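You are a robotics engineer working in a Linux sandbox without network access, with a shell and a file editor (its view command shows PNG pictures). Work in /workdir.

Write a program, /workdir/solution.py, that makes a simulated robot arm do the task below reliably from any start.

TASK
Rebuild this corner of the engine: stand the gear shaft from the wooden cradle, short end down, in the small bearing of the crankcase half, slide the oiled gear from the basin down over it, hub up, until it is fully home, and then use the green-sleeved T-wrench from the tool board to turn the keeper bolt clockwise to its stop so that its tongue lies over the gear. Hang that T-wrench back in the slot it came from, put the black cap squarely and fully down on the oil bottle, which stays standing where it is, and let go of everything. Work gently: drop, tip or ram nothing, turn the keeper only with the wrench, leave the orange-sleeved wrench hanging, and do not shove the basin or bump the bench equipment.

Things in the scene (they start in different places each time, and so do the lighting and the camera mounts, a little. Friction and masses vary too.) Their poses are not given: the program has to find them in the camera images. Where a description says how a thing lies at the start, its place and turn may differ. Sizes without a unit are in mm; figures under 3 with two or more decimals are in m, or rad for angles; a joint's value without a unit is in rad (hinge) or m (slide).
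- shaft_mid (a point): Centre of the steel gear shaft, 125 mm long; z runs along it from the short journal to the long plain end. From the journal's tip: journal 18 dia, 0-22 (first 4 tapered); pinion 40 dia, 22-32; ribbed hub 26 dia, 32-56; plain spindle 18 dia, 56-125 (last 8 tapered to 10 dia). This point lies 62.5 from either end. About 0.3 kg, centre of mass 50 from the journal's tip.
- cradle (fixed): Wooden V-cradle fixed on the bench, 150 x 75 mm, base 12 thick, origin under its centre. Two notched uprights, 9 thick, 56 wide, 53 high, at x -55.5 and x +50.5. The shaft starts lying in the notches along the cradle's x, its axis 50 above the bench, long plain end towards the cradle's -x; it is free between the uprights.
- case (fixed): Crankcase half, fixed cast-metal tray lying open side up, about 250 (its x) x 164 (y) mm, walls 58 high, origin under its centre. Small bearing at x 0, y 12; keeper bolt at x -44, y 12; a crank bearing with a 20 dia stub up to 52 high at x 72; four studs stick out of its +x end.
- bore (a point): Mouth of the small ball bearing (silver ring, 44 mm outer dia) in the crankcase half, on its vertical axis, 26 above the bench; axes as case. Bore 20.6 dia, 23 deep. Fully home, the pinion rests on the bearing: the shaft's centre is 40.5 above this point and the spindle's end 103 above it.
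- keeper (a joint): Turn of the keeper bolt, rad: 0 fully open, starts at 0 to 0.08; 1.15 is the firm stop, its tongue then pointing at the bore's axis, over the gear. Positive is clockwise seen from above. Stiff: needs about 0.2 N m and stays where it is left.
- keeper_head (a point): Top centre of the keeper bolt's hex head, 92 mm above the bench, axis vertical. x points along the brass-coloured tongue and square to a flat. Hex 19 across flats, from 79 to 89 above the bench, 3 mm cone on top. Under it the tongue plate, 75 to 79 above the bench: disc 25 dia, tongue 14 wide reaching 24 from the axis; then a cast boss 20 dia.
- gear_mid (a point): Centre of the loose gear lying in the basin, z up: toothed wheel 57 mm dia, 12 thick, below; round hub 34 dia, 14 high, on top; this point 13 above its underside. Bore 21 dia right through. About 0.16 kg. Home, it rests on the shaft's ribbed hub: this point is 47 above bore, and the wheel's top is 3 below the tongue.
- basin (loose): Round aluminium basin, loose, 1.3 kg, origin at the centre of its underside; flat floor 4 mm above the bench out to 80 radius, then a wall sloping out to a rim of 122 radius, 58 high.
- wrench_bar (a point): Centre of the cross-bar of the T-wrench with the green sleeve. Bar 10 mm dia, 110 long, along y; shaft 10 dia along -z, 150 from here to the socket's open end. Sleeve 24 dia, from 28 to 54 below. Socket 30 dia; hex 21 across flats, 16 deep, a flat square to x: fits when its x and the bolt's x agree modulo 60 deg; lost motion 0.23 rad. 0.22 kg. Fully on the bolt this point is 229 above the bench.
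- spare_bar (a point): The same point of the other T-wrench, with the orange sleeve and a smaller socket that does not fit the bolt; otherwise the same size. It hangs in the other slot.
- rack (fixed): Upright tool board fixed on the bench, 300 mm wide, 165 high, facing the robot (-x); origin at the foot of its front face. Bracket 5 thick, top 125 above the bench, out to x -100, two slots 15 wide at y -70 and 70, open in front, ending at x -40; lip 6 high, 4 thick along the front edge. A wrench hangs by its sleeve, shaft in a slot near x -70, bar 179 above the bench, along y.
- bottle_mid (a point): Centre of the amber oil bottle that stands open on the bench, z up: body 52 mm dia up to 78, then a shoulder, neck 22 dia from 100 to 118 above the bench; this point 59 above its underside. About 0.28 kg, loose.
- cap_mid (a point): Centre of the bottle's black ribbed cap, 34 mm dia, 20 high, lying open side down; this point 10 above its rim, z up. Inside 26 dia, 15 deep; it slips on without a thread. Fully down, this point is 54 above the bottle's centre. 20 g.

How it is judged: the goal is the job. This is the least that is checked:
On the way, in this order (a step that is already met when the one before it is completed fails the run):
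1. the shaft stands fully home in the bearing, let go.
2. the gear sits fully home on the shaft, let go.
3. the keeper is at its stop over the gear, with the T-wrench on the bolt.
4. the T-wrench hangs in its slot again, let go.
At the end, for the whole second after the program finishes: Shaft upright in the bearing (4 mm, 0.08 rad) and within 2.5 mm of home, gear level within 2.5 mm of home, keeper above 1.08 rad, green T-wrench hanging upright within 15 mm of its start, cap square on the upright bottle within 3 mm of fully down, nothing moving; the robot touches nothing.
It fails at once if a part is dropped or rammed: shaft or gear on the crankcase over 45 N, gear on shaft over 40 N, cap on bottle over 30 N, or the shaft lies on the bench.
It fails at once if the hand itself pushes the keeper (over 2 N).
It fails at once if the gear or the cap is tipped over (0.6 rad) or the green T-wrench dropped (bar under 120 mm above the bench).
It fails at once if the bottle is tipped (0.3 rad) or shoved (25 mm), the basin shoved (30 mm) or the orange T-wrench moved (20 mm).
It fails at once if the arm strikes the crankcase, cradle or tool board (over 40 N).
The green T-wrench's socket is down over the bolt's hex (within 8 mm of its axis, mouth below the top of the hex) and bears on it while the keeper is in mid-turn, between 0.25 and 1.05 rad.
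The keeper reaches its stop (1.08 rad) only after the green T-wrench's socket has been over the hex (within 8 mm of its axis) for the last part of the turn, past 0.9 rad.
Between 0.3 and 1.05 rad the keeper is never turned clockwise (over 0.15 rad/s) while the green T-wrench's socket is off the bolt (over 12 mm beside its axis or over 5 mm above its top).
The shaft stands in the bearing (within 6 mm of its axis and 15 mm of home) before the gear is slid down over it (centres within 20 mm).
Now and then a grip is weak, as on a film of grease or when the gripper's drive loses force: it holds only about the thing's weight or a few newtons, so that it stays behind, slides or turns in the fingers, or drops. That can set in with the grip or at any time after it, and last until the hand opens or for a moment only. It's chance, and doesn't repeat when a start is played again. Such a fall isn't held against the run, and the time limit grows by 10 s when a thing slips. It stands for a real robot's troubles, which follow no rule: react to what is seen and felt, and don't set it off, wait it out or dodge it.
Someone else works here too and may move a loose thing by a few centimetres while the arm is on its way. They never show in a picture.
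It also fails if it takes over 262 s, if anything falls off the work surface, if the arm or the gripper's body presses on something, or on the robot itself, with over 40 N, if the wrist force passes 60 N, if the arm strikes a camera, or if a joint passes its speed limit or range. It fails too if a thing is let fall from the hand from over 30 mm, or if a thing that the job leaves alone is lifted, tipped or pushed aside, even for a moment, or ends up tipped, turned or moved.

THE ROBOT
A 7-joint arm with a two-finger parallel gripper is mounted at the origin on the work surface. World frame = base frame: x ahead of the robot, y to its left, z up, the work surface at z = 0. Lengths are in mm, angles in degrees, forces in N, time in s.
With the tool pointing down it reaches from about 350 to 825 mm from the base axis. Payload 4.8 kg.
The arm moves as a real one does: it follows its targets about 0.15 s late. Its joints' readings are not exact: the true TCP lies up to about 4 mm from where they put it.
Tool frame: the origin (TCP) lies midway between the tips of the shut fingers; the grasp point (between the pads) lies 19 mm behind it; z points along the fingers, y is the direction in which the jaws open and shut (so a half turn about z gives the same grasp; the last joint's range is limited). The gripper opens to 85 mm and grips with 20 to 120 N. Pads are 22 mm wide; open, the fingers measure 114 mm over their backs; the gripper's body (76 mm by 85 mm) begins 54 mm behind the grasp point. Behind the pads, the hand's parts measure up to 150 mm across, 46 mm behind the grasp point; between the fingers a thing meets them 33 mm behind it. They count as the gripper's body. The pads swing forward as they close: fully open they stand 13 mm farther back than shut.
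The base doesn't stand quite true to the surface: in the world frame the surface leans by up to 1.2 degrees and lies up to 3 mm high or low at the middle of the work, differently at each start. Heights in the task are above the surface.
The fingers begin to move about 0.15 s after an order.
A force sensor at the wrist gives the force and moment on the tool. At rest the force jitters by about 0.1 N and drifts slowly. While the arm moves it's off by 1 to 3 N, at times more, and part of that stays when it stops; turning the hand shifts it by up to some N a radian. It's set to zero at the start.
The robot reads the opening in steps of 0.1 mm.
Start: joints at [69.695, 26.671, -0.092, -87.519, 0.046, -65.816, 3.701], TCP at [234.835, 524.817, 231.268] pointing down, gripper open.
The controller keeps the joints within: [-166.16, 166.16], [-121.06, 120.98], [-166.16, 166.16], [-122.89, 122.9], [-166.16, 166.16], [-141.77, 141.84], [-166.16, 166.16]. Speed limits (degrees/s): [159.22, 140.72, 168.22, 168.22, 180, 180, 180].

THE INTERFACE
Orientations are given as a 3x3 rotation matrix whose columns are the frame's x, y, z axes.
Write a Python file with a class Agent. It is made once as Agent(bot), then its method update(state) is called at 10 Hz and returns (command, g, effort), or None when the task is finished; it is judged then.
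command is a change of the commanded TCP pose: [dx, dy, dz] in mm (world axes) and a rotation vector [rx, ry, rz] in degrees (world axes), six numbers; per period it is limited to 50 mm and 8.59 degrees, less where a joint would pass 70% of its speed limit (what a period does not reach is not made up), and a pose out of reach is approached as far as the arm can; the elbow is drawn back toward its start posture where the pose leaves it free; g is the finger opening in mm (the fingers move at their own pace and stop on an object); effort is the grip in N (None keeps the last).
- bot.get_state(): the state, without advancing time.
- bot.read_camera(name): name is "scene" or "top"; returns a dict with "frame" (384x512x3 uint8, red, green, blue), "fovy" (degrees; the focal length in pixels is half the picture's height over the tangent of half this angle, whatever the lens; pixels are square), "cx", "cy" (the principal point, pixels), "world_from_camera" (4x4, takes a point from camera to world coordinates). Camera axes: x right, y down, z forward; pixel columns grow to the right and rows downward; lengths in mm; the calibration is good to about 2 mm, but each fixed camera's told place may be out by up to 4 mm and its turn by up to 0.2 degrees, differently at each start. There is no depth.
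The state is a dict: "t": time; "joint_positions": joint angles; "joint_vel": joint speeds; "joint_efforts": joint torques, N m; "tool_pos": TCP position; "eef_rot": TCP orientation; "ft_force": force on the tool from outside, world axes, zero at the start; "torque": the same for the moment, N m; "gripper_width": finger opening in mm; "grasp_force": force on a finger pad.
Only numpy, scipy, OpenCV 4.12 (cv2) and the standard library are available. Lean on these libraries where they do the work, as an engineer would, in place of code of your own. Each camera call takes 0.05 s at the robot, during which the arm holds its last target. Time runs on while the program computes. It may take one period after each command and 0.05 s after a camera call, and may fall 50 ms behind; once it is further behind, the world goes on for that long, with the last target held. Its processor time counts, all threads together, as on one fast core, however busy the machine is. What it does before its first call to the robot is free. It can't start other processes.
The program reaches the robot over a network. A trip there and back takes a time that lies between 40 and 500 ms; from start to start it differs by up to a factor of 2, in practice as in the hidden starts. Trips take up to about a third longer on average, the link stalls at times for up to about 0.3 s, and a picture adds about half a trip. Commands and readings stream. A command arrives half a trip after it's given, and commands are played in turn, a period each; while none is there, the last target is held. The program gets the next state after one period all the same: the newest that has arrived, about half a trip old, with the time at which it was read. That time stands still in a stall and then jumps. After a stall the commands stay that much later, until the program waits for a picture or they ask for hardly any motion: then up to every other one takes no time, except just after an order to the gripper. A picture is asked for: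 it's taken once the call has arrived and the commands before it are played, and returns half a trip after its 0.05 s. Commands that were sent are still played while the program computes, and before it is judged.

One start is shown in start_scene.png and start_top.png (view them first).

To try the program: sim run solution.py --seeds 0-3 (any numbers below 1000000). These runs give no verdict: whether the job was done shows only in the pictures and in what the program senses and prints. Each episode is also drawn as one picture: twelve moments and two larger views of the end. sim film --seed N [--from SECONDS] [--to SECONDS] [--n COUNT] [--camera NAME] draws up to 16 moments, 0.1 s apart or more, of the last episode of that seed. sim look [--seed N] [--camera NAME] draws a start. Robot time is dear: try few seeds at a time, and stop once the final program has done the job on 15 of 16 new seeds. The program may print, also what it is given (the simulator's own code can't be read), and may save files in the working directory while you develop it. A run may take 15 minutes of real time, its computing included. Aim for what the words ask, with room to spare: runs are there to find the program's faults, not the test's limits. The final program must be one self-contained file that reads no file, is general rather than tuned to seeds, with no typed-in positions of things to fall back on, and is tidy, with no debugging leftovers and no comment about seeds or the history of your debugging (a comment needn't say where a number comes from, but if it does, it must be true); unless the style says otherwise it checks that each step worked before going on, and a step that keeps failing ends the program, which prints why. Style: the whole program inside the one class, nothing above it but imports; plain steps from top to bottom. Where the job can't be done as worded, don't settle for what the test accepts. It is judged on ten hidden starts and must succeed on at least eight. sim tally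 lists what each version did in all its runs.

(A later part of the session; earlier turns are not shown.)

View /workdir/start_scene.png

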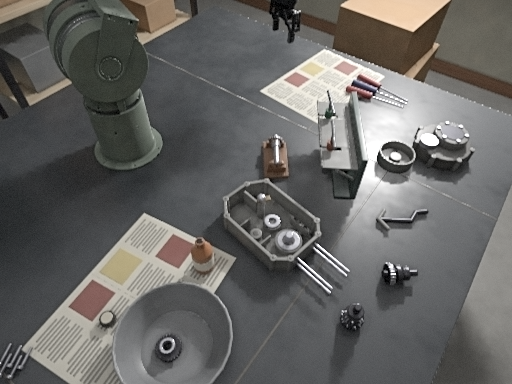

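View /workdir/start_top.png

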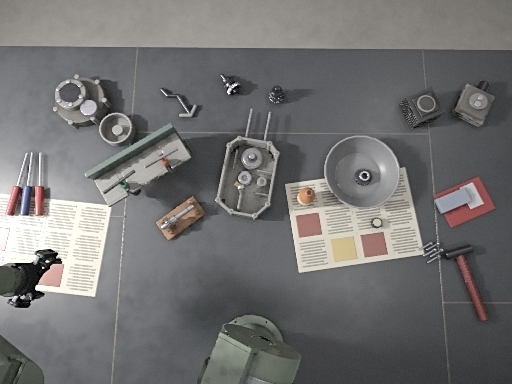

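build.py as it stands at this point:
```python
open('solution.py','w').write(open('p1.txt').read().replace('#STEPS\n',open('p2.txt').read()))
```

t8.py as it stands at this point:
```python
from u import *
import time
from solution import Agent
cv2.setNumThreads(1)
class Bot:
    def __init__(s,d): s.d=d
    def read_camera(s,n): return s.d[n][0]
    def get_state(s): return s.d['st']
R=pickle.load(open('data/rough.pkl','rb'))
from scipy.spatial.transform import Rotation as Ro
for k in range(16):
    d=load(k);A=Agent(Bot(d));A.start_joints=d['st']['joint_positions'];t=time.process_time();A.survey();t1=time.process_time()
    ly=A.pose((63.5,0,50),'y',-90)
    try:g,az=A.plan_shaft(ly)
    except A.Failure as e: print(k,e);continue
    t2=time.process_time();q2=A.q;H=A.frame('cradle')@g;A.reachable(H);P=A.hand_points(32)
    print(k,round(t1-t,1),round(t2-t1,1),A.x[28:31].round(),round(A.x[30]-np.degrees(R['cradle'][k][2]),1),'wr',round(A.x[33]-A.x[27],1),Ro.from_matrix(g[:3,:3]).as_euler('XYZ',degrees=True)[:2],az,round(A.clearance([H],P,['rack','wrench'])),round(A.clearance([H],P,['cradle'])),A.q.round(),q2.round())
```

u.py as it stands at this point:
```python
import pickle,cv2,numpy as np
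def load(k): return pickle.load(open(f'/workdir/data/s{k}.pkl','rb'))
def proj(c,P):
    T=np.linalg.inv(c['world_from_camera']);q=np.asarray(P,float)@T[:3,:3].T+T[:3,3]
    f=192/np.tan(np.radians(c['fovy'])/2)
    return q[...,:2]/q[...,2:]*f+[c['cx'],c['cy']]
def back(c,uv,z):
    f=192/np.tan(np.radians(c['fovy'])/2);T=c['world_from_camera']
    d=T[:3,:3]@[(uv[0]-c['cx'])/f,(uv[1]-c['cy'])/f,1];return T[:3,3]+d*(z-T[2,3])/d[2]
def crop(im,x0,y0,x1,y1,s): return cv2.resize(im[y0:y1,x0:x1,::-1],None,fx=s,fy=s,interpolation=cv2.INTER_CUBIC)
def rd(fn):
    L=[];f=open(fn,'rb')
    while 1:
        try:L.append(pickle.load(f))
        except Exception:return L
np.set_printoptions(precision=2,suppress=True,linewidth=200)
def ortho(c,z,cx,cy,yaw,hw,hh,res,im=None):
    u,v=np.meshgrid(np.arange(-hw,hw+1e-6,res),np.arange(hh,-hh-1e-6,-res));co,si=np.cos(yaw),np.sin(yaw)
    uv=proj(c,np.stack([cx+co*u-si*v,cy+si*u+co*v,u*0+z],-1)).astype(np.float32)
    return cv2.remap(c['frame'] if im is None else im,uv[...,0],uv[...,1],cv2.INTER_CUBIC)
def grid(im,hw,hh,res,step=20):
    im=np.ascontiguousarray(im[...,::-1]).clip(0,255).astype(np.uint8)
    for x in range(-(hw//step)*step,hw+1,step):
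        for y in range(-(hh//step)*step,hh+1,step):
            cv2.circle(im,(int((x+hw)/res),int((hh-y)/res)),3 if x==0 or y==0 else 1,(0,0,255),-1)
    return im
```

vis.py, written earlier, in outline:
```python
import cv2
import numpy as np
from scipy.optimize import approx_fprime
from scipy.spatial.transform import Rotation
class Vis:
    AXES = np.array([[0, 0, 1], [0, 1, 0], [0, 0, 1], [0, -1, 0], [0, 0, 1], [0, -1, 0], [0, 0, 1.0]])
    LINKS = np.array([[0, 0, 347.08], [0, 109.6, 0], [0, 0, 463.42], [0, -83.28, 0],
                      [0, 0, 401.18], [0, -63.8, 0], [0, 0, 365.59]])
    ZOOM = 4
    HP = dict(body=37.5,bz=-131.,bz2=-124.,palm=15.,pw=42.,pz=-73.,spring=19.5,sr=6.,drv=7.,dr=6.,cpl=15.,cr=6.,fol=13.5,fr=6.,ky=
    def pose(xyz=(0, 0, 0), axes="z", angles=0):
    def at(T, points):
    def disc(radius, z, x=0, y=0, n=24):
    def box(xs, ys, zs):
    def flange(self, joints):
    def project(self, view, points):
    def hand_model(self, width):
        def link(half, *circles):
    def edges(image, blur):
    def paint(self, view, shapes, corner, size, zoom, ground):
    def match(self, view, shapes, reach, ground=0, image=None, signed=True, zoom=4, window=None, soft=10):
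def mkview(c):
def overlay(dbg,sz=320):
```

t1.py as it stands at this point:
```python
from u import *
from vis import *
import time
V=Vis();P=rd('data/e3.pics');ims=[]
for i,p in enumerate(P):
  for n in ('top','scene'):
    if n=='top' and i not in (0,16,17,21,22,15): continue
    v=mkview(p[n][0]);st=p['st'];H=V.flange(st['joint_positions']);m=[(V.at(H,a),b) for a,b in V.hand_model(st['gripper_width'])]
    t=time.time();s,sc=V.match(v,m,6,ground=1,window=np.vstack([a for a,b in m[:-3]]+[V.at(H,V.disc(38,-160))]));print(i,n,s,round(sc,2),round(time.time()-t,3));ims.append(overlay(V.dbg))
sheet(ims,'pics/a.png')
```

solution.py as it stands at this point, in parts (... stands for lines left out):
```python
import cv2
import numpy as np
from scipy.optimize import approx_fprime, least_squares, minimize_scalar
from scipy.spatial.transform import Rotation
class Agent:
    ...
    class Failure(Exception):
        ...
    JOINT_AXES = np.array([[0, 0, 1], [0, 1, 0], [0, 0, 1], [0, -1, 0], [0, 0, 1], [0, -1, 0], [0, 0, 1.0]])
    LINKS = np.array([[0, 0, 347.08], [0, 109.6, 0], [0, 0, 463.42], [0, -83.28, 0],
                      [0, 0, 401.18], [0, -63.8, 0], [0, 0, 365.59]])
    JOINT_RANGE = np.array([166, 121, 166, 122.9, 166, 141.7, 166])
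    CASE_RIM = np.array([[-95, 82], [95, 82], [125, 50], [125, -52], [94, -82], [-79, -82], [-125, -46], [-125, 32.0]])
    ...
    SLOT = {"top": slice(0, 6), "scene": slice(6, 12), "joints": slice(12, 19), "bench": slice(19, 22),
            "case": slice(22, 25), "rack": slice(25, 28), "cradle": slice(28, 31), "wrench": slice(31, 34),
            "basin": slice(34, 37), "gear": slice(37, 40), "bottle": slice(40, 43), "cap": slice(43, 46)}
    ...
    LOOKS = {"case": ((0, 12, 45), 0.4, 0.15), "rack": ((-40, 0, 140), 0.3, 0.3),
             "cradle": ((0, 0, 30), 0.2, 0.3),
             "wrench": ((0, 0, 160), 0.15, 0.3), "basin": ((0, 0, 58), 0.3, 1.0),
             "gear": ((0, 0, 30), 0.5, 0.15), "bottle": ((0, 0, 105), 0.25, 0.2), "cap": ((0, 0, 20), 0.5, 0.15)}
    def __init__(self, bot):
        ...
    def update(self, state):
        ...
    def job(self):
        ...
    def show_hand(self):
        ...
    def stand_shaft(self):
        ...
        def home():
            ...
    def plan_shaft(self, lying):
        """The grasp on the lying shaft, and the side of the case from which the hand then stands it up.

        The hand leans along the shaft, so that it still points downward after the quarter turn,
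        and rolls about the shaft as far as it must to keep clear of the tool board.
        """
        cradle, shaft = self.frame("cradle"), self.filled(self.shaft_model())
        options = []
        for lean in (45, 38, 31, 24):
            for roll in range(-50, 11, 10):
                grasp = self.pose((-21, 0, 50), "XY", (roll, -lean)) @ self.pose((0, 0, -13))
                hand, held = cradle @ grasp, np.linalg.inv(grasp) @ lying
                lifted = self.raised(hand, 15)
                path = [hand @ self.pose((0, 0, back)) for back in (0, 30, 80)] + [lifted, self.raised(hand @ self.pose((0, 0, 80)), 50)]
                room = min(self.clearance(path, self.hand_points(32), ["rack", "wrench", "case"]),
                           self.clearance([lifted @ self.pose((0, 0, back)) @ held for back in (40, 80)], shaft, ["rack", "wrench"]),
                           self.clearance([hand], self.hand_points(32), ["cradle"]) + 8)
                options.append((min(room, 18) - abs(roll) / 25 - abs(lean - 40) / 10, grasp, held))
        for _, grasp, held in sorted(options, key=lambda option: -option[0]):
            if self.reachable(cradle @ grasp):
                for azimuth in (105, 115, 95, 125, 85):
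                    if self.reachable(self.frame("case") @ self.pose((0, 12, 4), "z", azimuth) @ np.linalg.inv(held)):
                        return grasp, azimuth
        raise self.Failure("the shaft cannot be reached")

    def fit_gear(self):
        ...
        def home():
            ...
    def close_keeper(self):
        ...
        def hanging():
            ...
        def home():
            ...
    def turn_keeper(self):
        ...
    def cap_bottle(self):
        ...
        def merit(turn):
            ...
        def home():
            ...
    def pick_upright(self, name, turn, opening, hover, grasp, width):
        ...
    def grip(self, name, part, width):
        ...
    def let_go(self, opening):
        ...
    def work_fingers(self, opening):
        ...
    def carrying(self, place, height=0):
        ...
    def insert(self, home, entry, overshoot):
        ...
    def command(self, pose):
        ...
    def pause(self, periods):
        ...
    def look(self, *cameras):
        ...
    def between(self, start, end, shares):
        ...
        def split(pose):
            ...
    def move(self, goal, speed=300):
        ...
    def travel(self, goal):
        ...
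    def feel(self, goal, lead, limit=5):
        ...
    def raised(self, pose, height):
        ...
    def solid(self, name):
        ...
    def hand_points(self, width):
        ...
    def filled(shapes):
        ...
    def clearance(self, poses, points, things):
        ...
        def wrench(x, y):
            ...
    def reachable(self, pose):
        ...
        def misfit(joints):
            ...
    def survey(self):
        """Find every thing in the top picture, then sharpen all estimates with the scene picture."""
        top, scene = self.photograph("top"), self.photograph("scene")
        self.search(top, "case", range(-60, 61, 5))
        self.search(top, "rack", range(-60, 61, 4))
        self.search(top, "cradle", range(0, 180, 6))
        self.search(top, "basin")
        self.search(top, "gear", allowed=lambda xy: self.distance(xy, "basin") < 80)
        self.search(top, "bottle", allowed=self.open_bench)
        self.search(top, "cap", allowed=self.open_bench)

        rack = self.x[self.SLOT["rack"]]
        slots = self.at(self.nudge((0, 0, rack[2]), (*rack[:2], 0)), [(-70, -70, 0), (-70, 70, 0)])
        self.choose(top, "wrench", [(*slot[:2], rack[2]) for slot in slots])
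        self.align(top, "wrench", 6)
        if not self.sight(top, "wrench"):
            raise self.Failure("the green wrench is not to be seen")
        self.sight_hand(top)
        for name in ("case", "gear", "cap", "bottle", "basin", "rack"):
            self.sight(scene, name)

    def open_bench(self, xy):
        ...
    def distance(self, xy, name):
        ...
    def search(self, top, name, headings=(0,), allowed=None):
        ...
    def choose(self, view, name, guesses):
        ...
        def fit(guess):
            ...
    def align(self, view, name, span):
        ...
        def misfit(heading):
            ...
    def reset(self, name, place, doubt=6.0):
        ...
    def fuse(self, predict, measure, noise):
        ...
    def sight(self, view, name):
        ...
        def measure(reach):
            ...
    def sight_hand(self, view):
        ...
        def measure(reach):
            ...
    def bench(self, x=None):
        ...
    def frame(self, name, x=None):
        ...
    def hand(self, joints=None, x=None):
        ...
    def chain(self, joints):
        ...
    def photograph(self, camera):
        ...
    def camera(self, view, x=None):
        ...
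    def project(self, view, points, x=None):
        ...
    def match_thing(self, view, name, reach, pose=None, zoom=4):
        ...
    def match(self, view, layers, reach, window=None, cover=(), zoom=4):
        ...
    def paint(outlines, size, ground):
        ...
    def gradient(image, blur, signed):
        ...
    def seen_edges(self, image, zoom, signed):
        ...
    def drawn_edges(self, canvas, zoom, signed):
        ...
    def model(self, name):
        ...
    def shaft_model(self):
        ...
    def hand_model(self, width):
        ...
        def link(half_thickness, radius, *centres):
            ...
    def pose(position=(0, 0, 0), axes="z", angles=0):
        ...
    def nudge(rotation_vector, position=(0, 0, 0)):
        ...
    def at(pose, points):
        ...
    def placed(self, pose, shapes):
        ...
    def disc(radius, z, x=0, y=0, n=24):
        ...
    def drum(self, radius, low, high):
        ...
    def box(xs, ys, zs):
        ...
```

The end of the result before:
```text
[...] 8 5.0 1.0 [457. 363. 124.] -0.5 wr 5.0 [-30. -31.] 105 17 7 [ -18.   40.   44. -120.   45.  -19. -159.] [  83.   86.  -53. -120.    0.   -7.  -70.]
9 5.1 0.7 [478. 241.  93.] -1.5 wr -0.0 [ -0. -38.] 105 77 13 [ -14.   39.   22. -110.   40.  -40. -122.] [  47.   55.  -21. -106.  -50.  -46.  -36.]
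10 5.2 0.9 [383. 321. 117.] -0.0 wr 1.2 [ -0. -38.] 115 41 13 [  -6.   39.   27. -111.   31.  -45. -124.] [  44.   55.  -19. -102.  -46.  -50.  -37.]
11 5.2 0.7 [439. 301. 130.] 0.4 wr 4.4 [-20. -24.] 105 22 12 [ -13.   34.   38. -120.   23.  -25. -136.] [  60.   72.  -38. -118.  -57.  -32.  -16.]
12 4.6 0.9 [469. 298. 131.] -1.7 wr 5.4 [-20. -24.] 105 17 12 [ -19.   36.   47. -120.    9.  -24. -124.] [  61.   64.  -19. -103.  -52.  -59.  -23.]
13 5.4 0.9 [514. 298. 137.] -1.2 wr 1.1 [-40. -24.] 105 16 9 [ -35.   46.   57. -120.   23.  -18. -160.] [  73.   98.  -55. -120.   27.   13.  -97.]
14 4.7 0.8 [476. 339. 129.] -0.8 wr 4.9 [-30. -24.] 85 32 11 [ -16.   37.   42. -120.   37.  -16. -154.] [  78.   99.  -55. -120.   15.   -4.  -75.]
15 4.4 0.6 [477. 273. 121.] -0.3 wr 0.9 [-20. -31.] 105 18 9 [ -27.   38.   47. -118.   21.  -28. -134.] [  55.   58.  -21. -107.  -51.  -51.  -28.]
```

```bash
cd /workdir; python3 - <<'E'
s=open('p2.txt').read()
s=s.replace('''            for roll in range(-50, 11, 10):
                grasp = self.pose((-21, 0, 50), "XY", (roll, -lean)) @ self.pose((0, 0, -13))
                hand, held = cradle @ grasp, np.linalg.inv(grasp) @ lying
''','''            held = np.linalg.inv(self.pose((-21, 0, 50), "y", -lean) @ self.pose((0, 0, -13))) @ lying
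            for roll in range(-50, 11, 10):
                grasp = lying @ self.pose(angles=-roll) @ np.linalg.inv(held)
                hand = cradle @ grasp
''')
open('p2.txt','w').write(s)
s=open('p1.txt').read()
s=s.replace('''[(*slot[:2], rack[2]) for slot in slots])
        self.align(top, "wrench", 6)''','''[(*slot[:2], rack[2] + turn) for slot in slots for turn in range(-12, 13, 4)])
        self.align(top, "wrench", 3)''')
open('p1.txt','w').write(s)
E
cat > devtail.txt <<'E'

import pickle as _pk, os as _os, inspect as _in
_Base = Agent
class Agent(_Base):
    def __init__(s, bot):
        super().__init__(bot)
        s._tag = None; s._last = ''
        class B:
            def read_camera(_, n):
                c = bot.read_camera(n); st = bot.get_state()
                if s._tag is None:
                    s._tag = '%d' % abs(int(c['world_from_camera'][0, 3] * 100)); print('tag', s._tag)
                    s._f = open('/workdir/data/r%s.log' % s._tag, 'wb'); s._p = open('/workdir/data/r%s.pics' % s._tag, 'wb')
                _pk.dump(dict(n=n, c=c, st=st, x=s.x.copy(), held=s.held, where=s._where()), s._p); s._p.flush()
                return c
            def get_state(_): return bot.get_state()
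        s.bot = B()
    def _where(s):
        g = s.steps; o = []
        if g.gi_running:
            f = _in.currentframe()
            while f:
                if f.f_code.co_flags & 0x20: o.insert(0, '%s:%d' % (f.f_code.co_name, f.f_lineno))
                f = f.f_back
            return '/'.join(o[1:])
        while g is not None and g.gi_frame is not None:
            o.append('%s:%d' % (g.gi_code.co_name, g.gi_frame.f_lineno)); g = g.gi_yieldfrom
        return '/'.join(o[1:])
    def update(s, st):
        r = super().update(st)
        if s._tag and s.aim is not None:
            _pk.dump(dict(st, aim=s.aim, hand=s.hand(st['joint_positions']), where=s._where(), g=s.opening, rest=s.rest), s._f); s._f.flush()
        return r
    def fuse(s, p, m, n):
        def m2(r):
            s._o = m(r); return s._o
        return super().fuse(p, m2, n)
    def match(s, *a, **k):
        r = super().match(*a, **k); s._sc = r; return r
    def sight_hand(s, v):
        b = s.hand()[:3, 3]; ok = super().sight_hand(v)
        if VERB: print('   hand %s t=%.0f' % (v['camera'], s.state['t']), s._sc[0].round(2), round(s._sc[1], 2), ok)
        return ok
    def sight(s, v, n):
        ok = super().sight(v, n)
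        if VERB and s.aim is not None or not ok: print('   see', n, v['camera'], s._sc[0].round(2), round(s._sc[1], 2), ok)
        return ok
VERB = 1
E
cat >> build.py <<'E'
open('dev.py','w').write(open('solution.py').read()+open('devtail.txt').read())
E
python3 build.py; python3 t8.py; sim run dev.py --seeds 0
```

```text
0 5.1 0.7 [355. 305. 125.] -0.3 wr 7.3 [ -0. -38.] 115 82 13 [  -6.   38.   27. -112.   28.  -48. -128.] [ 48.  55. -14. -98. -40. -60. -35.]
1 4.5 1.2 [453. 187. 104.] -0.9 wr -4.2 [ -0. -38.] 105 56 13 [ -19.   40.   23. -108.   30.  -49. -126.] [  66.   62.  -38. -119.  -38.  -27.  -39.]
2 5.5 0.6 [332. 360. 140.] -0.3 wr 3.3 [ -0. -38.] 105 81 13 [  -0.   42.   35. -108.   17.  -51. -123.] [  52.   61.  -36. -116.  -45.  -28.  -34.]
3 5.7 0.6 [480. 184. 124.] 0.1 wr 7.3 [ -0. -38.] 105 40 13 [ -23.   47.   36.  -97.   10.  -62. -122.] [  41.   55.  -17. -101.  -39.  -57.  -35.]
4 4.2 0.6 [434. 359. 129.] 0.5 wr 2.3 [ -0. -38.] 105 40 13 [  -4.   46.   34.  -97.   17.  -55. -117.] [  42.   55.  -20. -106.  -40.  -51.  -35.]
5 5.8 0.9 [507. 243. 107.] 0.6 wr 7.5 [-20. -31.] 105 27 9 [ -27.   36.   41. -120.   33.  -23. -137.] [  53.   58.  -21. -107.  -40.  -55.  -29.]
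6 4.9 0.6 [459. 256. 136.] 1.1 wr 6.6 [-30. -31.] 105 19 7 [ -37.   43.   54. -120.   19.  -31. -153.] [  53.   58.  -21. -106.  -39.  -57.  -28.]
7 4.2 0.6 [414. 221. 103.] -1.1 wr -1.7 [ -0. -38.] 105 66 13 [ -13.   38.   19. -113.   38.  -46. -131.] [  49.   55.  -21. -107.  -49.  -46.  -35.]
8 4.4 1.0 [457. 363. 124.] -0.5 wr 4.2 [-30. -31.] 105 17 7 [ -18.   40.   44. -120.   45.  -19. -159.] [  52.   58.  -20. -107.  -43.  -56.  -28.]
9 4.2 0.6 [478. 241.  93.] -1.5 wr -0.0 [ -0. -38.] 105 77 13 [ -14.   39.   22. -110.   40.  -40. -122.] [  47.   55.  -21. -106.  -50.  -46.  -36.]
10 4.1 0.6 [383. 321. 117.] -0.0 wr 0.8 [ -0. -38.] 115 41 13 [  -6.   39.   27. -111.   31.  -45. -124.] [  44.   55.  -19. -102.  -46.  -50.  -37.]
11 5.8 1.0 [439. 301. 130.] 0.4 wr 4.4 [-20. -24.] 105 22 12 [ -13.   34.   38. -120.   23.  -25. -136.] [  42.   63.  -19. -103.  -47.  -61.  -24.]
12 5.4 1.1 [469. 298. 131.] -1.7 wr 4.8 [-20. -24.] 125 17 12 [ -19.   36.   46. -120.    9.  -24. -124.] [  61.   64.  -19. -103.  -52.  -60.  -23.]
13 6.5 1.1 [514. 298. 137.] -1.2 wr 2.1 [-40. -24.] 105 16 9 [ -35.   46.   57. -120.   23.  -18. -160.] [  43.   64.  -21. -102.  -50.  -58.  -26.]
14 5.7 1.0 [476. 339. 129.] -0.8 wr 7.5 [-30. -24.] 105 32 11 [ -16.   37.   42. -120.   37.  -16. -154.] [  70.   85.  -48. -120.  -37.  -18.  -28.]
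15 4.7 0.7 [477. 273. 121.] -0.3 wr 0.9 [-20. -31.] 115 18 9 [ -27.   38.   47. -118.   21.  -28. -134.] [ 49.  59. -16. -99. -44. -62. -31.]
seed 0: ran (131.34 s, 2.04 s of it while the program computed)
  peaks (forces smoothed over 0.04 s; joint_speed as a share of its limit): {'wrist_N': 39.59, 'joint_speed': 0.45}
  printed:
    tag 29037
       hand top t=1 [-0.22 -0.83] 0.74 True
       hand scene t=5 [0.44 0.22] 0.84 True
       hand top t=5 [-0.08 -0.17] 0.76 True
       hand scene t=8 [ 0.39 -0.68] 0.62 True
    shaft width 17.249999999999996 [ 66.6  -0.2 -39.1] -51.9 [-1.5 -3.5  1.3]
       hand scene t=20 [-0.51  0.55] 0.68 True
       hand top t=20 [ 0.01 -0.15] 0.6 True
       hand scene t=22 [-0.32  0.4 ] 0.66 True
       hand top t=22 [0.25 0.1 ] 0.58 True
    insert False [-0.8  0.2  0.1] [-0.7  3.4 10. ]
       hand scene t=36 [0.4 0.5] 0.55 True
       see gear scene [0.03 0.12] 0.83 True
    gear width 31.95 [ -0.2   0.  -18.6] -0.0 [-4.2  6.  25.8]
       hand scene t=45 [ 0.46 -0.36] 0.66 True
    insert False [-1.3  0.3  0.4] [-8.3  1.9 29.4]
       hand scene t=64 [0.12 0.3 ] 0.68 True
    wrench width 9.299999999999999 [  -0.2   -0.  -157.7] 0.0 [1.  0.4 4.9]
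       hand scene t=73 [-0.53 -0.06] 0.76 True
       hand scene t=75 [0.04 0.22] 0.76 True
    insert False [ 0.4  0.1 10.1] [ 0.1 -0.3  0.2]
    turned 85.05677187009377 -0.017239435966100315
       hand scene t=97 [ 0.15 -0.08] 0.77 True
       hand scene t=109 [0.22 0.06] 0.77 True
       see cap scene [ 0.01 -0.26] 0.51 True
    cap width 32.849999999999994 [-1.4 -0.1 -7.9] 0.3 [ 0.2 -0.1 -0. ]
       hand scene t=118 [-0.03  0.26] 0.64 True
       see bottle scene [-0.1   0.05] 0.44 True
       hand scene t=120 [ 0.23 -0.08] 0.66 True
    insert True [ 1.  -0.4  2.4] [ 0.2 -0.1  0. ]
       hand scene t=130 [0.06 0.21] 0.67 True
       hand top t=130 [ 0.55 -0.91] 0.23 False
    Job done at 130 s
seed 0 drawn, picture: /workdir/pics/film_23_0.png
1 run
```

View /workdir/pics/film_23_0.png

```bash
cd /workdir; cat > lg.py <<'E'
from u import *
import sys
L=rd(f'data/r{sys.argv[1]}.log');a,b=float(sys.argv[2]),float(sys.argv[3]);n=int(sys.argv[4]) if len(sys.argv)>4 else 2
np.set_printoptions(precision=1)
for l in [l for l in L if a<=l['t']<=b][::n]:
    r=l['rest'] if l['rest'] is not None else np.zeros(6)
    print(f"{l['t']:.1f}",l['hand'][:3,3],l['aim'][:3,3]-l['hand'][:3,3],'F',l['ft_force']-r[:3],'T',((l['torque']-r[3:])*100).round(),'g',round(l['g'],1),round(l['gripper_width'],1),round(l['grasp_force']),l['where'].split('/')[-1])
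E
cat > pv.py <<'E'
from u import *
import sys
from solution import Agent
from vis import sheet
A=Agent(None);ims=[];a,b=float(sys.argv[2]),float(sys.argv[3]);Z=5
for p in rd(f'data/r{sys.argv[1]}.pics'):
    if not a<=p['st']['t']<=b or 'work_f' in p['where']: continue
    c=p['c'];A.x=p['x'];v=dict(camera=p['n'],pose=c['world_from_camera'],centre=(c['cx'],c['cy']),focal=192/np.tan(np.radians(c['fovy']/2)))
    H=A.hand(p['st']['joint_positions']);sh=A.placed(H@p['held'][1],A.solid(p['held'][0])) if p['held'] else []
    u,w=A.project(v,np.vstack([x for x,_ in sh]).mean(0) if sh else H[:3,3]);M=np.array([[Z,0,190-Z*u],[0,Z,190-Z*w]])
    im=cv2.warpAffine(c['frame'][...,::-1],M,(380,380),flags=cv2.INTER_CUBIC);im=(255*(im/255.)**.8).astype(np.uint8)
    for x,_ in sh:
        for q in cv2.convexHull(np.int32(A.project(v,x)*Z+M[:,2]))[::2]: cv2.circle(im,tuple(q[0]),1,(0,0,255),-1)
    cv2.putText(im,f"{p['n']} {p['st']['t']:.0f}",(5,15),0,.5,(0,255,255));ims.append(im)
sheet(ims[:25],'pics/a.png',5)
E
python3 pv.py 29037 7 200; python3 lg.py 29037 24 30 2; echo; python3 lg.py 29037 38 43 2;echo;  python3 lg.py 29037 53 59 2; echo; python3 lg.py 29037 76 84 3
```

View /workdir/pics/a.png

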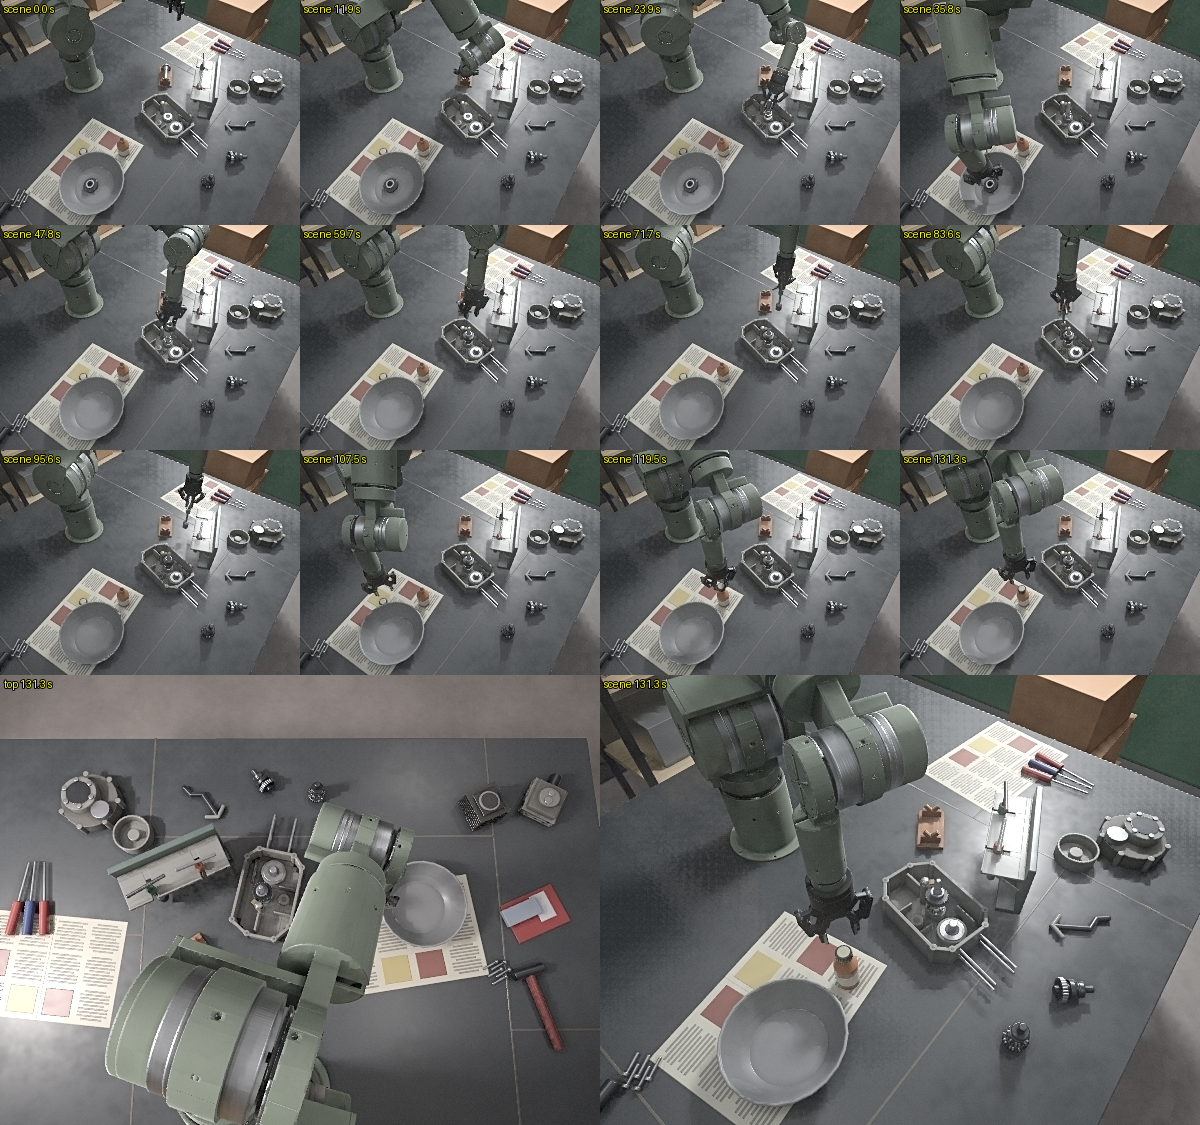

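```text
24.0 [538.1  65.6  98.6] [-0.3 -0.1 -4.1] F [ 0.1 -0.  -0.2] T [ 1. -1.  1.] g 0 17.2 22 feel:347
24.1 [538.1  65.7  98.5] [-0.3 -0.2 -5. ] F [ 0.2 -0.1 -0.3] T [ 1. -1.  1.] g 0 17.2 22 feel:347
24.4 [537.5  65.3  95.4] [ 0.3  0.2 -4.4] F [ 0.7 -0.4  0.3] T [ -5. -13.  10.] g 0 17.2 22 feel:347
24.6 [537.6  65.3  94.3] [ 0.2  0.3 -5. ] F [ 0.5 -0.1  0.2] T [-4. -6.  5.] g 0 17.2 22 feel:347
24.8 [537.6  65.1  92.3] [ 0.2  0.4 -5. ] F [ 0.3 -0.3  0.1] T [-5. -6.  3.] g 0 17.2 22 feel:347
25.0 [537.8  65.6  89.5] [ 0.  -0.1 -2.3] F [ 0.5 -0.4 -0.1] T [-2. -5.  5.] g 0 17.2 22 feel:347
25.2 [537.8  65.6  88.1] [ 0.   0.  -1.6] F [ 0.3 -0.5  0.1] T [0. 0. 0.] g 0 17.2 22 feel:347
25.4 [537.7  65.3  87. ] [ 0.1  0.3 -1.5] F [ 0.3 -0.1 -0. ] T [ 0. -2.  2.] g 0 17.2 22 feel:347
25.6 [537.5  65.3  86.7] [ 0.3  0.3 -2. ] F [ 1.  -0.3  0.4] T [ -9. -17.  12.] g 0 17.2 22 feel:347
25.8 [537.8  65.5  85.8] [ 0.   0.1 -1.9] F [ 0.  -0.2  0.2] T [1. 1. 0.] g 0 17.2 22 feel:347
26.0 [538.   65.7  84.8] [-0.2 -0.1 -1.9] F [ 0.2 -0.2  0.2] T [-0. -2.  1.] g 0 17.2 22 feel:347
26.2 [537.7  65.6  84. ] [ 0.1  0.  -2. ] F [ 0.2 -0.3  0.2] T [-2. -4.  3.] g 0 17.2 22 feel:347
26.4 [537.7  65.3  83.4] [0.1 0.3 0.5] F [ 0.6 -0.7  5.3] T [-70. -24.   5.] g 0 17.2 22 feel:342
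26.6 [537.7  64.9  83.3] [0.1 0.7 0.6] F [-0.2  5.9 19.7] T [-184.  -65.   17.] g 0 17.2 24 pause:278
26.8 [537.9  64.9  83.3] [-0.   0.7  0.6] F [-4.5  4.5 18.5] T [-188.   -2.  -47.] g 0 17.2 23 pause:278
26.9 [537.9  65.   83.3] [-0.1  0.6  0.6] F [-3.9  3.1 14.4] T [-150.    5.  -46.] g 0 17.2 23 pause:278
27.2 [537.7  65.   83.3] [0.1 0.6 0.6] F [-0.5  2.5  9.6] T [-90. -26.   2.] g 28 17.2 23 pause:278
27.4 [537.7  65.   83.3] [0.1 0.6 0.6] F [-0.6  2.5  9.5] T [-91. -27.   2.] g 28 17.2 23 pause:278
28.4 [537.4  65.4  83. ] [-0.5  4.2  4.2] F [ 0.  -0.1  2.9] T [-40.  -8.  -0.] g 28 28.0 0 move:311
28.4 [537.4  65.4  83. ] [-2.7 13.9 12.2] F [ 0.  -0.1  2.9] T [-40.  -8.  -0.] g 28 28.0 0 move:311
28.9 [537.   65.4  82.8] [-5.2 26.1 22.4] F [ 0.2 -0.1  2.7] T [-39.  -8.   1.] g 28 28.0 0 move:311
29.1 [538.5  68.1  84.2] [-9.2 34.9 30.4] F [0.5 0.1 2.5] T [-36.  -9.   2.] g 28 28.0 0 move:311
29.3 [536.6  73.5  93.5] [-8.9 36.7 27.1] F [ 0.  -0.8  2.8] T [-41. -10.   1.] g 28 28.0 0 move:311
29.5 [533.2  88.  102.6] [-5.9 23.2 21.1] F [0.1 0.  2.7] T [-37.  -9.   1.] g 28 28.0 0 move:311
29.7 [530.4  99.9 112. ] [-3.  11.2 25.1] F [ 0.1 -0.2  2.2] T [-39.  -9.   1.] g 28 28.0 0 move:311
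29.9 [528.4 108.4 118.6] [-1.1  2.5 34.9] F [0.3 0.2 2.7] T [-39.  -9.  -0.] g 28 28.0 0 move:311

38.0 [ 492.6 -386.6   24.2] [-0.3  0.4 -6. ] F [-0.2  0.1  0.1] T [-0. -0. -1.] g 50 49.9 0 feel:347
38.2 [ 492.4 -386.4   21.1] [-0.1  0.3 -4.2] F [ 0.1 -0.4  0.1] T [ 0. -1.  0.] g 50 49.9 0 pause:278
38.4 [ 492.3 -386.3   19.1] [-0.1  0.2 -2.2] F [ 0.2 -0.4  0.1] T [-1.  1.  0.] g 50 49.9 0 pause:278
38.6 [ 492.4 -386.4   17.8] [-0.3  0.3 -1.1] F [-0.2  0.1 -0.2] T [ 0. -0. -0.] g 0 49.9 0 pause:278
39.2 [ 492.  -386.1   16.6] [0.1 0.  0.1] F [-0.1  0.1  0. ] T [-0. -1. -1.] g 0 49.9 0 pause:278
39.8 [ 492.3 -386.3   16.5] [-0.2  0.2  1.2] F [ 1.1  1.7 17.5] T [ 39. -24.   4.] g 0 31.9 22 move:311
40.3 [ 492.3 -386.3   16.5] [-0.3  0.1  8.1] F [-4.9  7.9 29.7] T [162.  90.   6.] g 0 31.9 23 move:311
40.5 [ 492.2 -386.1   16.6] [-0.1 -0.1 16.1] F [ 0.4 -0.1 -0.9] T [-2. -8. -1.] g 0 31.9 20 move:311
40.7 [ 492.5 -386.4   20.5] [-0.4  0.2 16.2] F [-0.1 -0.3 -1.8] T [-1.  1. -1.] g 0 31.9 20 move:311
40.9 [ 492.  -386.4   30.8] [ 0.  -0.  16.6] F [-0.1  0.1 -1.7] T [-1. -0.  0.] g 0 31.9 20 move:311
41.1 [ 491.7 -386.1   37.1] [ 0.4 -0.6 36.6] F [-0.1 -0.  -1.8] T [-1. -2. -1.] g 0 31.9 20 move:311
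41.3 [ 489.1 -384.3   40.4] [ 2.9 -2.7 66.3] F [ 0.1  0.1 -2.3] T [-1. -2. -1.] g 0 31.9 20 move:311
41.5 [ 490.  -385.2   62.3] [ 2.  -2.1 75.2] F [ 0.  -0.7 -1.9] T [-1. -1. -1.] g 0 31.9 20 move:311
41.7 [ 492.9 -387.6   97. ] [-0.9  0.1 60.1] F [ 0.1 -0.6 -2.1] T [-0. -2.  0.] g 0 31.9 20 move:311
41.9 [ 493.3 -388.3  131.5] [-1.1  2.8 28.5] F [ 0.3 -0.5 -1.3] T [ 0.  0. -0.] g 0 31.9 20 move:311
42.1 [ 493.4 -388.6  154.4] [ 0.3 19.4  5.7] F [ 0.  -0.6 -1.4] T [-0.  1. -0.] g 0 31.9 20 move:311
42.3 [ 493.1 -387.9  160.9] [ 3.5 48.5 -0.6] F [-0.3 -0.3 -1.8] T [-0.  2.  1.] g 0 31.9 20 move:311
42.5 [ 493.7 -380.1  161.6] [ 6.7 81.  -1.2] F [-1.4 -1.1 -1.8] T [-4.  6. -0.] g 0 31.9 20 move:311
42.7 [ 496.2 -350.9  161. ] [  8.8 100.   -0.3] F [ 0.1 -0.4 -1.5] T [-1. -0. -1.] g 0 31.9 20 move:311
42.9 [ 499.9 -314.2  163.1] [ 10.1 116.5  -2.1] F [-0.4  0.2 -2.1] T [-3.  0.  0.] g 0 31.9 20 move:311

53.1 [535.3  77.1  95.8] [ 0.6 -1.  -5. ] F [0.2 0.1 0.2] T [-0. -1.  0.] g 0 31.9 20 feel:347
53.2 [535.6  77.2  94.8] [ 0.2 -1.1 -5. ] F [ 0.2 -0.4  0.4] T [-3. -0. -0.] g 0 31.9 20 feel:347
53.5 [535.4  77.2  91.7] [ 0.5 -1.1 -4.4] F [-0.1  0.   0.5] T [ 1. -1. -1.] g 0 31.9 20 feel:347
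53.7 [535.2  77.1  89.9] [ 0.7 -1.  -5. ] F [ 0.2  0.1 -0.1] T [ 0. -1. -0.] g 0 31.9 20 feel:347
53.9 [535.6  77.3  89.1] [ 0.2 -1.1 -5. ] F [-0.  -0.5  0.2] T [-4.  2.  0.] g 0 31.9 20 feel:347
54.1 [535.4  77.2  86.5] [ 0.5 -1.  -4.9] F [0.1 0.  0.4] T [ 0. -1. -0.] g 0 31.9 20 feel:347
54.3 [535.2  77.3  83.9] [ 0.7 -1.1 -2.8] F [ 0.2 -0.2  0.2] T [-0. -0. -0.] g 0 31.9 20 feel:347
54.5 [535.5  77.4  82.1] [ 0.4 -1.2 -1.6] F [ 0.  -0.2  0. ] T [-7.  1.  0.] g 0 31.9 20 feel:347
54.7 [535.2  77.2  80.6] [ 0.6 -0.9 -1.2] F [-0.1  0.1 -0.1] T [-2. -2.  0.] g 0 31.9 20 feel:347
54.9 [535.5  77.2  80.5] [ 0.4 -0.9 -2. ] F [0.1 0.  0.1] T [-0. -1.  1.] g 0 31.9 20 feel:347
55.1 [535.8  77.3  79.8] [ 0.1 -1.1 -1.9] F [-0.4 -0.6  0.3] T [-11.   5.   1.] g 0 31.9 20 feel:347
55.3 [535.1  77.2  78.1] [ 0.8 -1.  -1.2] F [ 0. -0. -0.] T [-0. -1.  1.] g 0 31.9 20 feel:347
55.5 [534.9  77.2  77.6] [ 1.  -1.   0.5] F [-2.  -0.6  5.1] T [-14.  41.  -0.] g 0 31.9 21 feel:342
55.7 [535.   77.2  77.5] [ 0.9 -1.   0.7] F [-7.6 -0.9 26. ] T [-19. 153.  -0.] g 0 31.9 23 pause:278
55.9 [535.   77.1  77.4] [ 0.9 -0.9  0.7] F [-9.1  1.3 31.6] T [ 28. 183.  -0.] g 0 31.9 23 pause:278
56.1 [535.   77.1  77.4] [ 0.8 -0.9  0.7] F [-8.6  1.7 29.8] T [ 37. 170.  -0.] g 0 31.9 23 pause:278
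56.2 [535.   77.1  77.4] [ 0.9 -0.9  0.7] F [-8.3  1.9 29. ] T [ 39. 165.  -1.] g 44 31.9 23 pause:278
56.5 [535.   77.1  77.4] [ 0.9 -0.9  0.7] F [-8.   1.9 28. ] T [ 44. 158.   0.] g 44 31.9 23 pause:278
57.4 [534.9  77.5  77.3] [ 1.  -1.3  7.4] F [0.  0.  1.7] T [ 0. -1.  0.] g 44 43.9 0 move:311
57.6 [534.9  77.5  77.3] [ 1.  -1.5 23.4] F [ 0.2 -0.   1.7] T [ 0. -1.  0.] g 44 43.9 0 move:311
57.8 [533.   76.8  77.9] [ 2.9 -1.  42.8] F [ 0.1 -0.2  1.8] T [ 1. -2. -0.] g 44 43.9 0 move:311
58.0 [531.7  76.3  91.2] [ 4.1 -0.7 48.2] F [0.6 0.5 1.7] T [-1. -0. -0.] g 44 43.9 0 move:311
58.2 [535.6  78.2 115.5] [ 0.2 -2.7 35.9] F [-0.1 -0.2  2.1] T [ 0. -2.  0.] g 44 43.9 0 move:311
58.4 [535.9  77.7 133.1] [-0.1 -2.3 22.6] F [-0.1  0.5  2.4] T [-1. -1.  1.] g 36 43.9 0 move:311
58.6 [535.6  77.  147.5] [ 0.2 -1.7 24.1] F [-0.2  0.2  2.1] T [-1. -1. -0.] g 36 43.9 0 move:311
58.8 [535.3  76.7 153.6] [ 0.5 -1.7 37.1] F [0.3 0.1 1.6] T [ 0. -1.  1.] g 36 41.5 0 move:311

76.0 [492.8  83.9 229.5] [-0.6 -0.  -3.4] F [ 0.2  0.1 -0.1] T [-2.  0. -0.] g 0 9.3 21 feel:347
76.3 [492.3  83.9 227.5] [-0.1  0.  -2.2] F [ 0.   0.1 -0. ] T [-2.  1. -0.] g 0 9.3 21 feel:347
76.6 [492.4  83.9 226.7] [-0.2  0.  -2.6] F [-0.1  0.   0.2] T [-1.  1.  1.] g 0 9.3 21 feel:347
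76.9 [492.5  83.9 225.6] [-0.2 -0.  -2.5] F [-0.2 -0.1  0.3] T [-1.  1.  1.] g 0 9.3 21 feel:347
77.2 [492.5  83.9 224.8] [-0.3 -0.  -2.5] F [-0.   0.2  0.1] T [-2.  1.  1.] g 0 9.3 21 feel:347
77.5 [492.4  84.  223.6] [-0.2 -0.  -2.5] F [0.2 0.  0.2] T [-2.  1.  1.] g 0 9.3 21 feel:347
77.8 [492.4  83.9 222.7] [-0.2  0.  -2.5] F [-0.2  0.1  0.1] T [-2.  1.  0.] g 0 9.3 21 feel:347
78.1 [492.5  84.  221.8] [-0.3 -0.  -2.5] F [-0.1  0.   0.4] T [-2.  2. -0.] g 0 9.3 21 feel:347
78.4 [492.4  84.  220.7] [-0.2 -0.  -2.5] F [0.  0.1 0.4] T [-2.  0. -0.] g 0 9.3 21 feel:347
78.7 [492.7  83.9 219.9] [-0.4  0.   0.5] F [-0.2  0.1  6. ] T [-4.  7. -1.] g 0 9.3 22 feel:342
78.9 [492.7  84.  219.7] [-0.5 -0.   0.7] F [-0.5  0.2  9.8] T [-3. 13. -0.] g 0 9.3 22 pause:278
79.3 [493.1  84.1 220.6] [-0.8 -0.1 -0.2] F [0.7 0.1 0.2] T [-1. -4.  1.] g 0 9.3 21 pause:278
79.6 [491.8  83.8 220.7] [ 0.4  0.1 -0.3] F [ 0.2 -0.1  0.2] T [-2.  1.  1.] g 0 9.3 21 turn_keeper:191
79.9 [491.9  83.9 220.6] [ 0.4 -0.  -0.3] F [ 0.3 -0.   0.1] T [-10.  -4.  -1.] g 0 9.3 21 turn_keeper:191
80.2 [491.2  81.7 221.3] [ 1.1  2.2 -0.9] F [-0.4 -0.2  0.1] T [ 3. -1.  0.] g 0 9.3 21 turn_keeper:191
80.5 [492.3  80.1 224.1] [-0.1  3.7 -3.7] F [ 0.2 -0.7  0. ] T [-2.  1. -0.] g 0 9.3 21 turn_keeper:191
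80.8 [492.4  81.8 222.8] [-0.2  2.1 -2.4] F [ 0.7 -1.   0.4] T [-5. -1. -1.] g 0 9.3 21 turn_keeper:191
81.1 [492.2  81.9 222.3] [-0.   2.  -1.9] F [-0.1 -1.4 -0. ] T [-5. -1. -1.] g 0 9.3 21 turn_keeper:191
81.4 [492.2  81.9 222.3] [-0.   1.9 -1.9] F [ 0.4 -1.4 -0.2] T [-6. -0.  0.] g 0 9.3 21 turn_keeper:191
81.7 [492.3  81.8 222.4] [-0.1  2.  -2. ] F [ 0.6 -1.6  0.2] T [-8. -0. -1.] g 0 9.3 21 turn_keeper:191
82.0 [492.2  81.8 222.4] [-0.1  2.  -2. ] F [ 0.3 -2.3 -0.1] T [-9.  0. -1.] g 0 9.3 21 turn_keeper:191
82.3 [492.2  81.9 222.3] [-0.   1.9 -1.9] F [ 0.7 -2.1  0.2] T [-10.  -0.  -1.] g 0 9.3 21 turn_keeper:191
82.6 [492.1  81.8 222.3] [-0.   2.  -1.9] F [ 0.3 -2.8 -0.2] T [-11.  -0.  -2.] g 0 9.3 21 turn_keeper:191
82.9 [492.1  82.  222.2] [-0.   1.8 -1.8] F [ 0.2 -3.1  0.1] T [-11.  -1.  -2.] g 0 9.3 21 turn_keeper:191
83.2 [492.2  85.2 221.5] [-0.1 -1.4 -1.2] F [ 0.2 -3.7  0.2] T [-31.   4.  -2.] g 0 9.3 21 turn_keeper:191
83.5 [493.6  85.2 220.7] [-1.4 -1.4 -0.3] F [-0.2 -3.8  1.4] T [-38.   7.  -3.] g 0 9.3 21 turn_keeper:191
83.8 [492.8  84.4 221.6] [-0.7 -0.6 -1.2] F [ 0.1 -3.3  0.1] T [-12.   2.  -2.] g 0 9.3 21 turn_keeper:191
```

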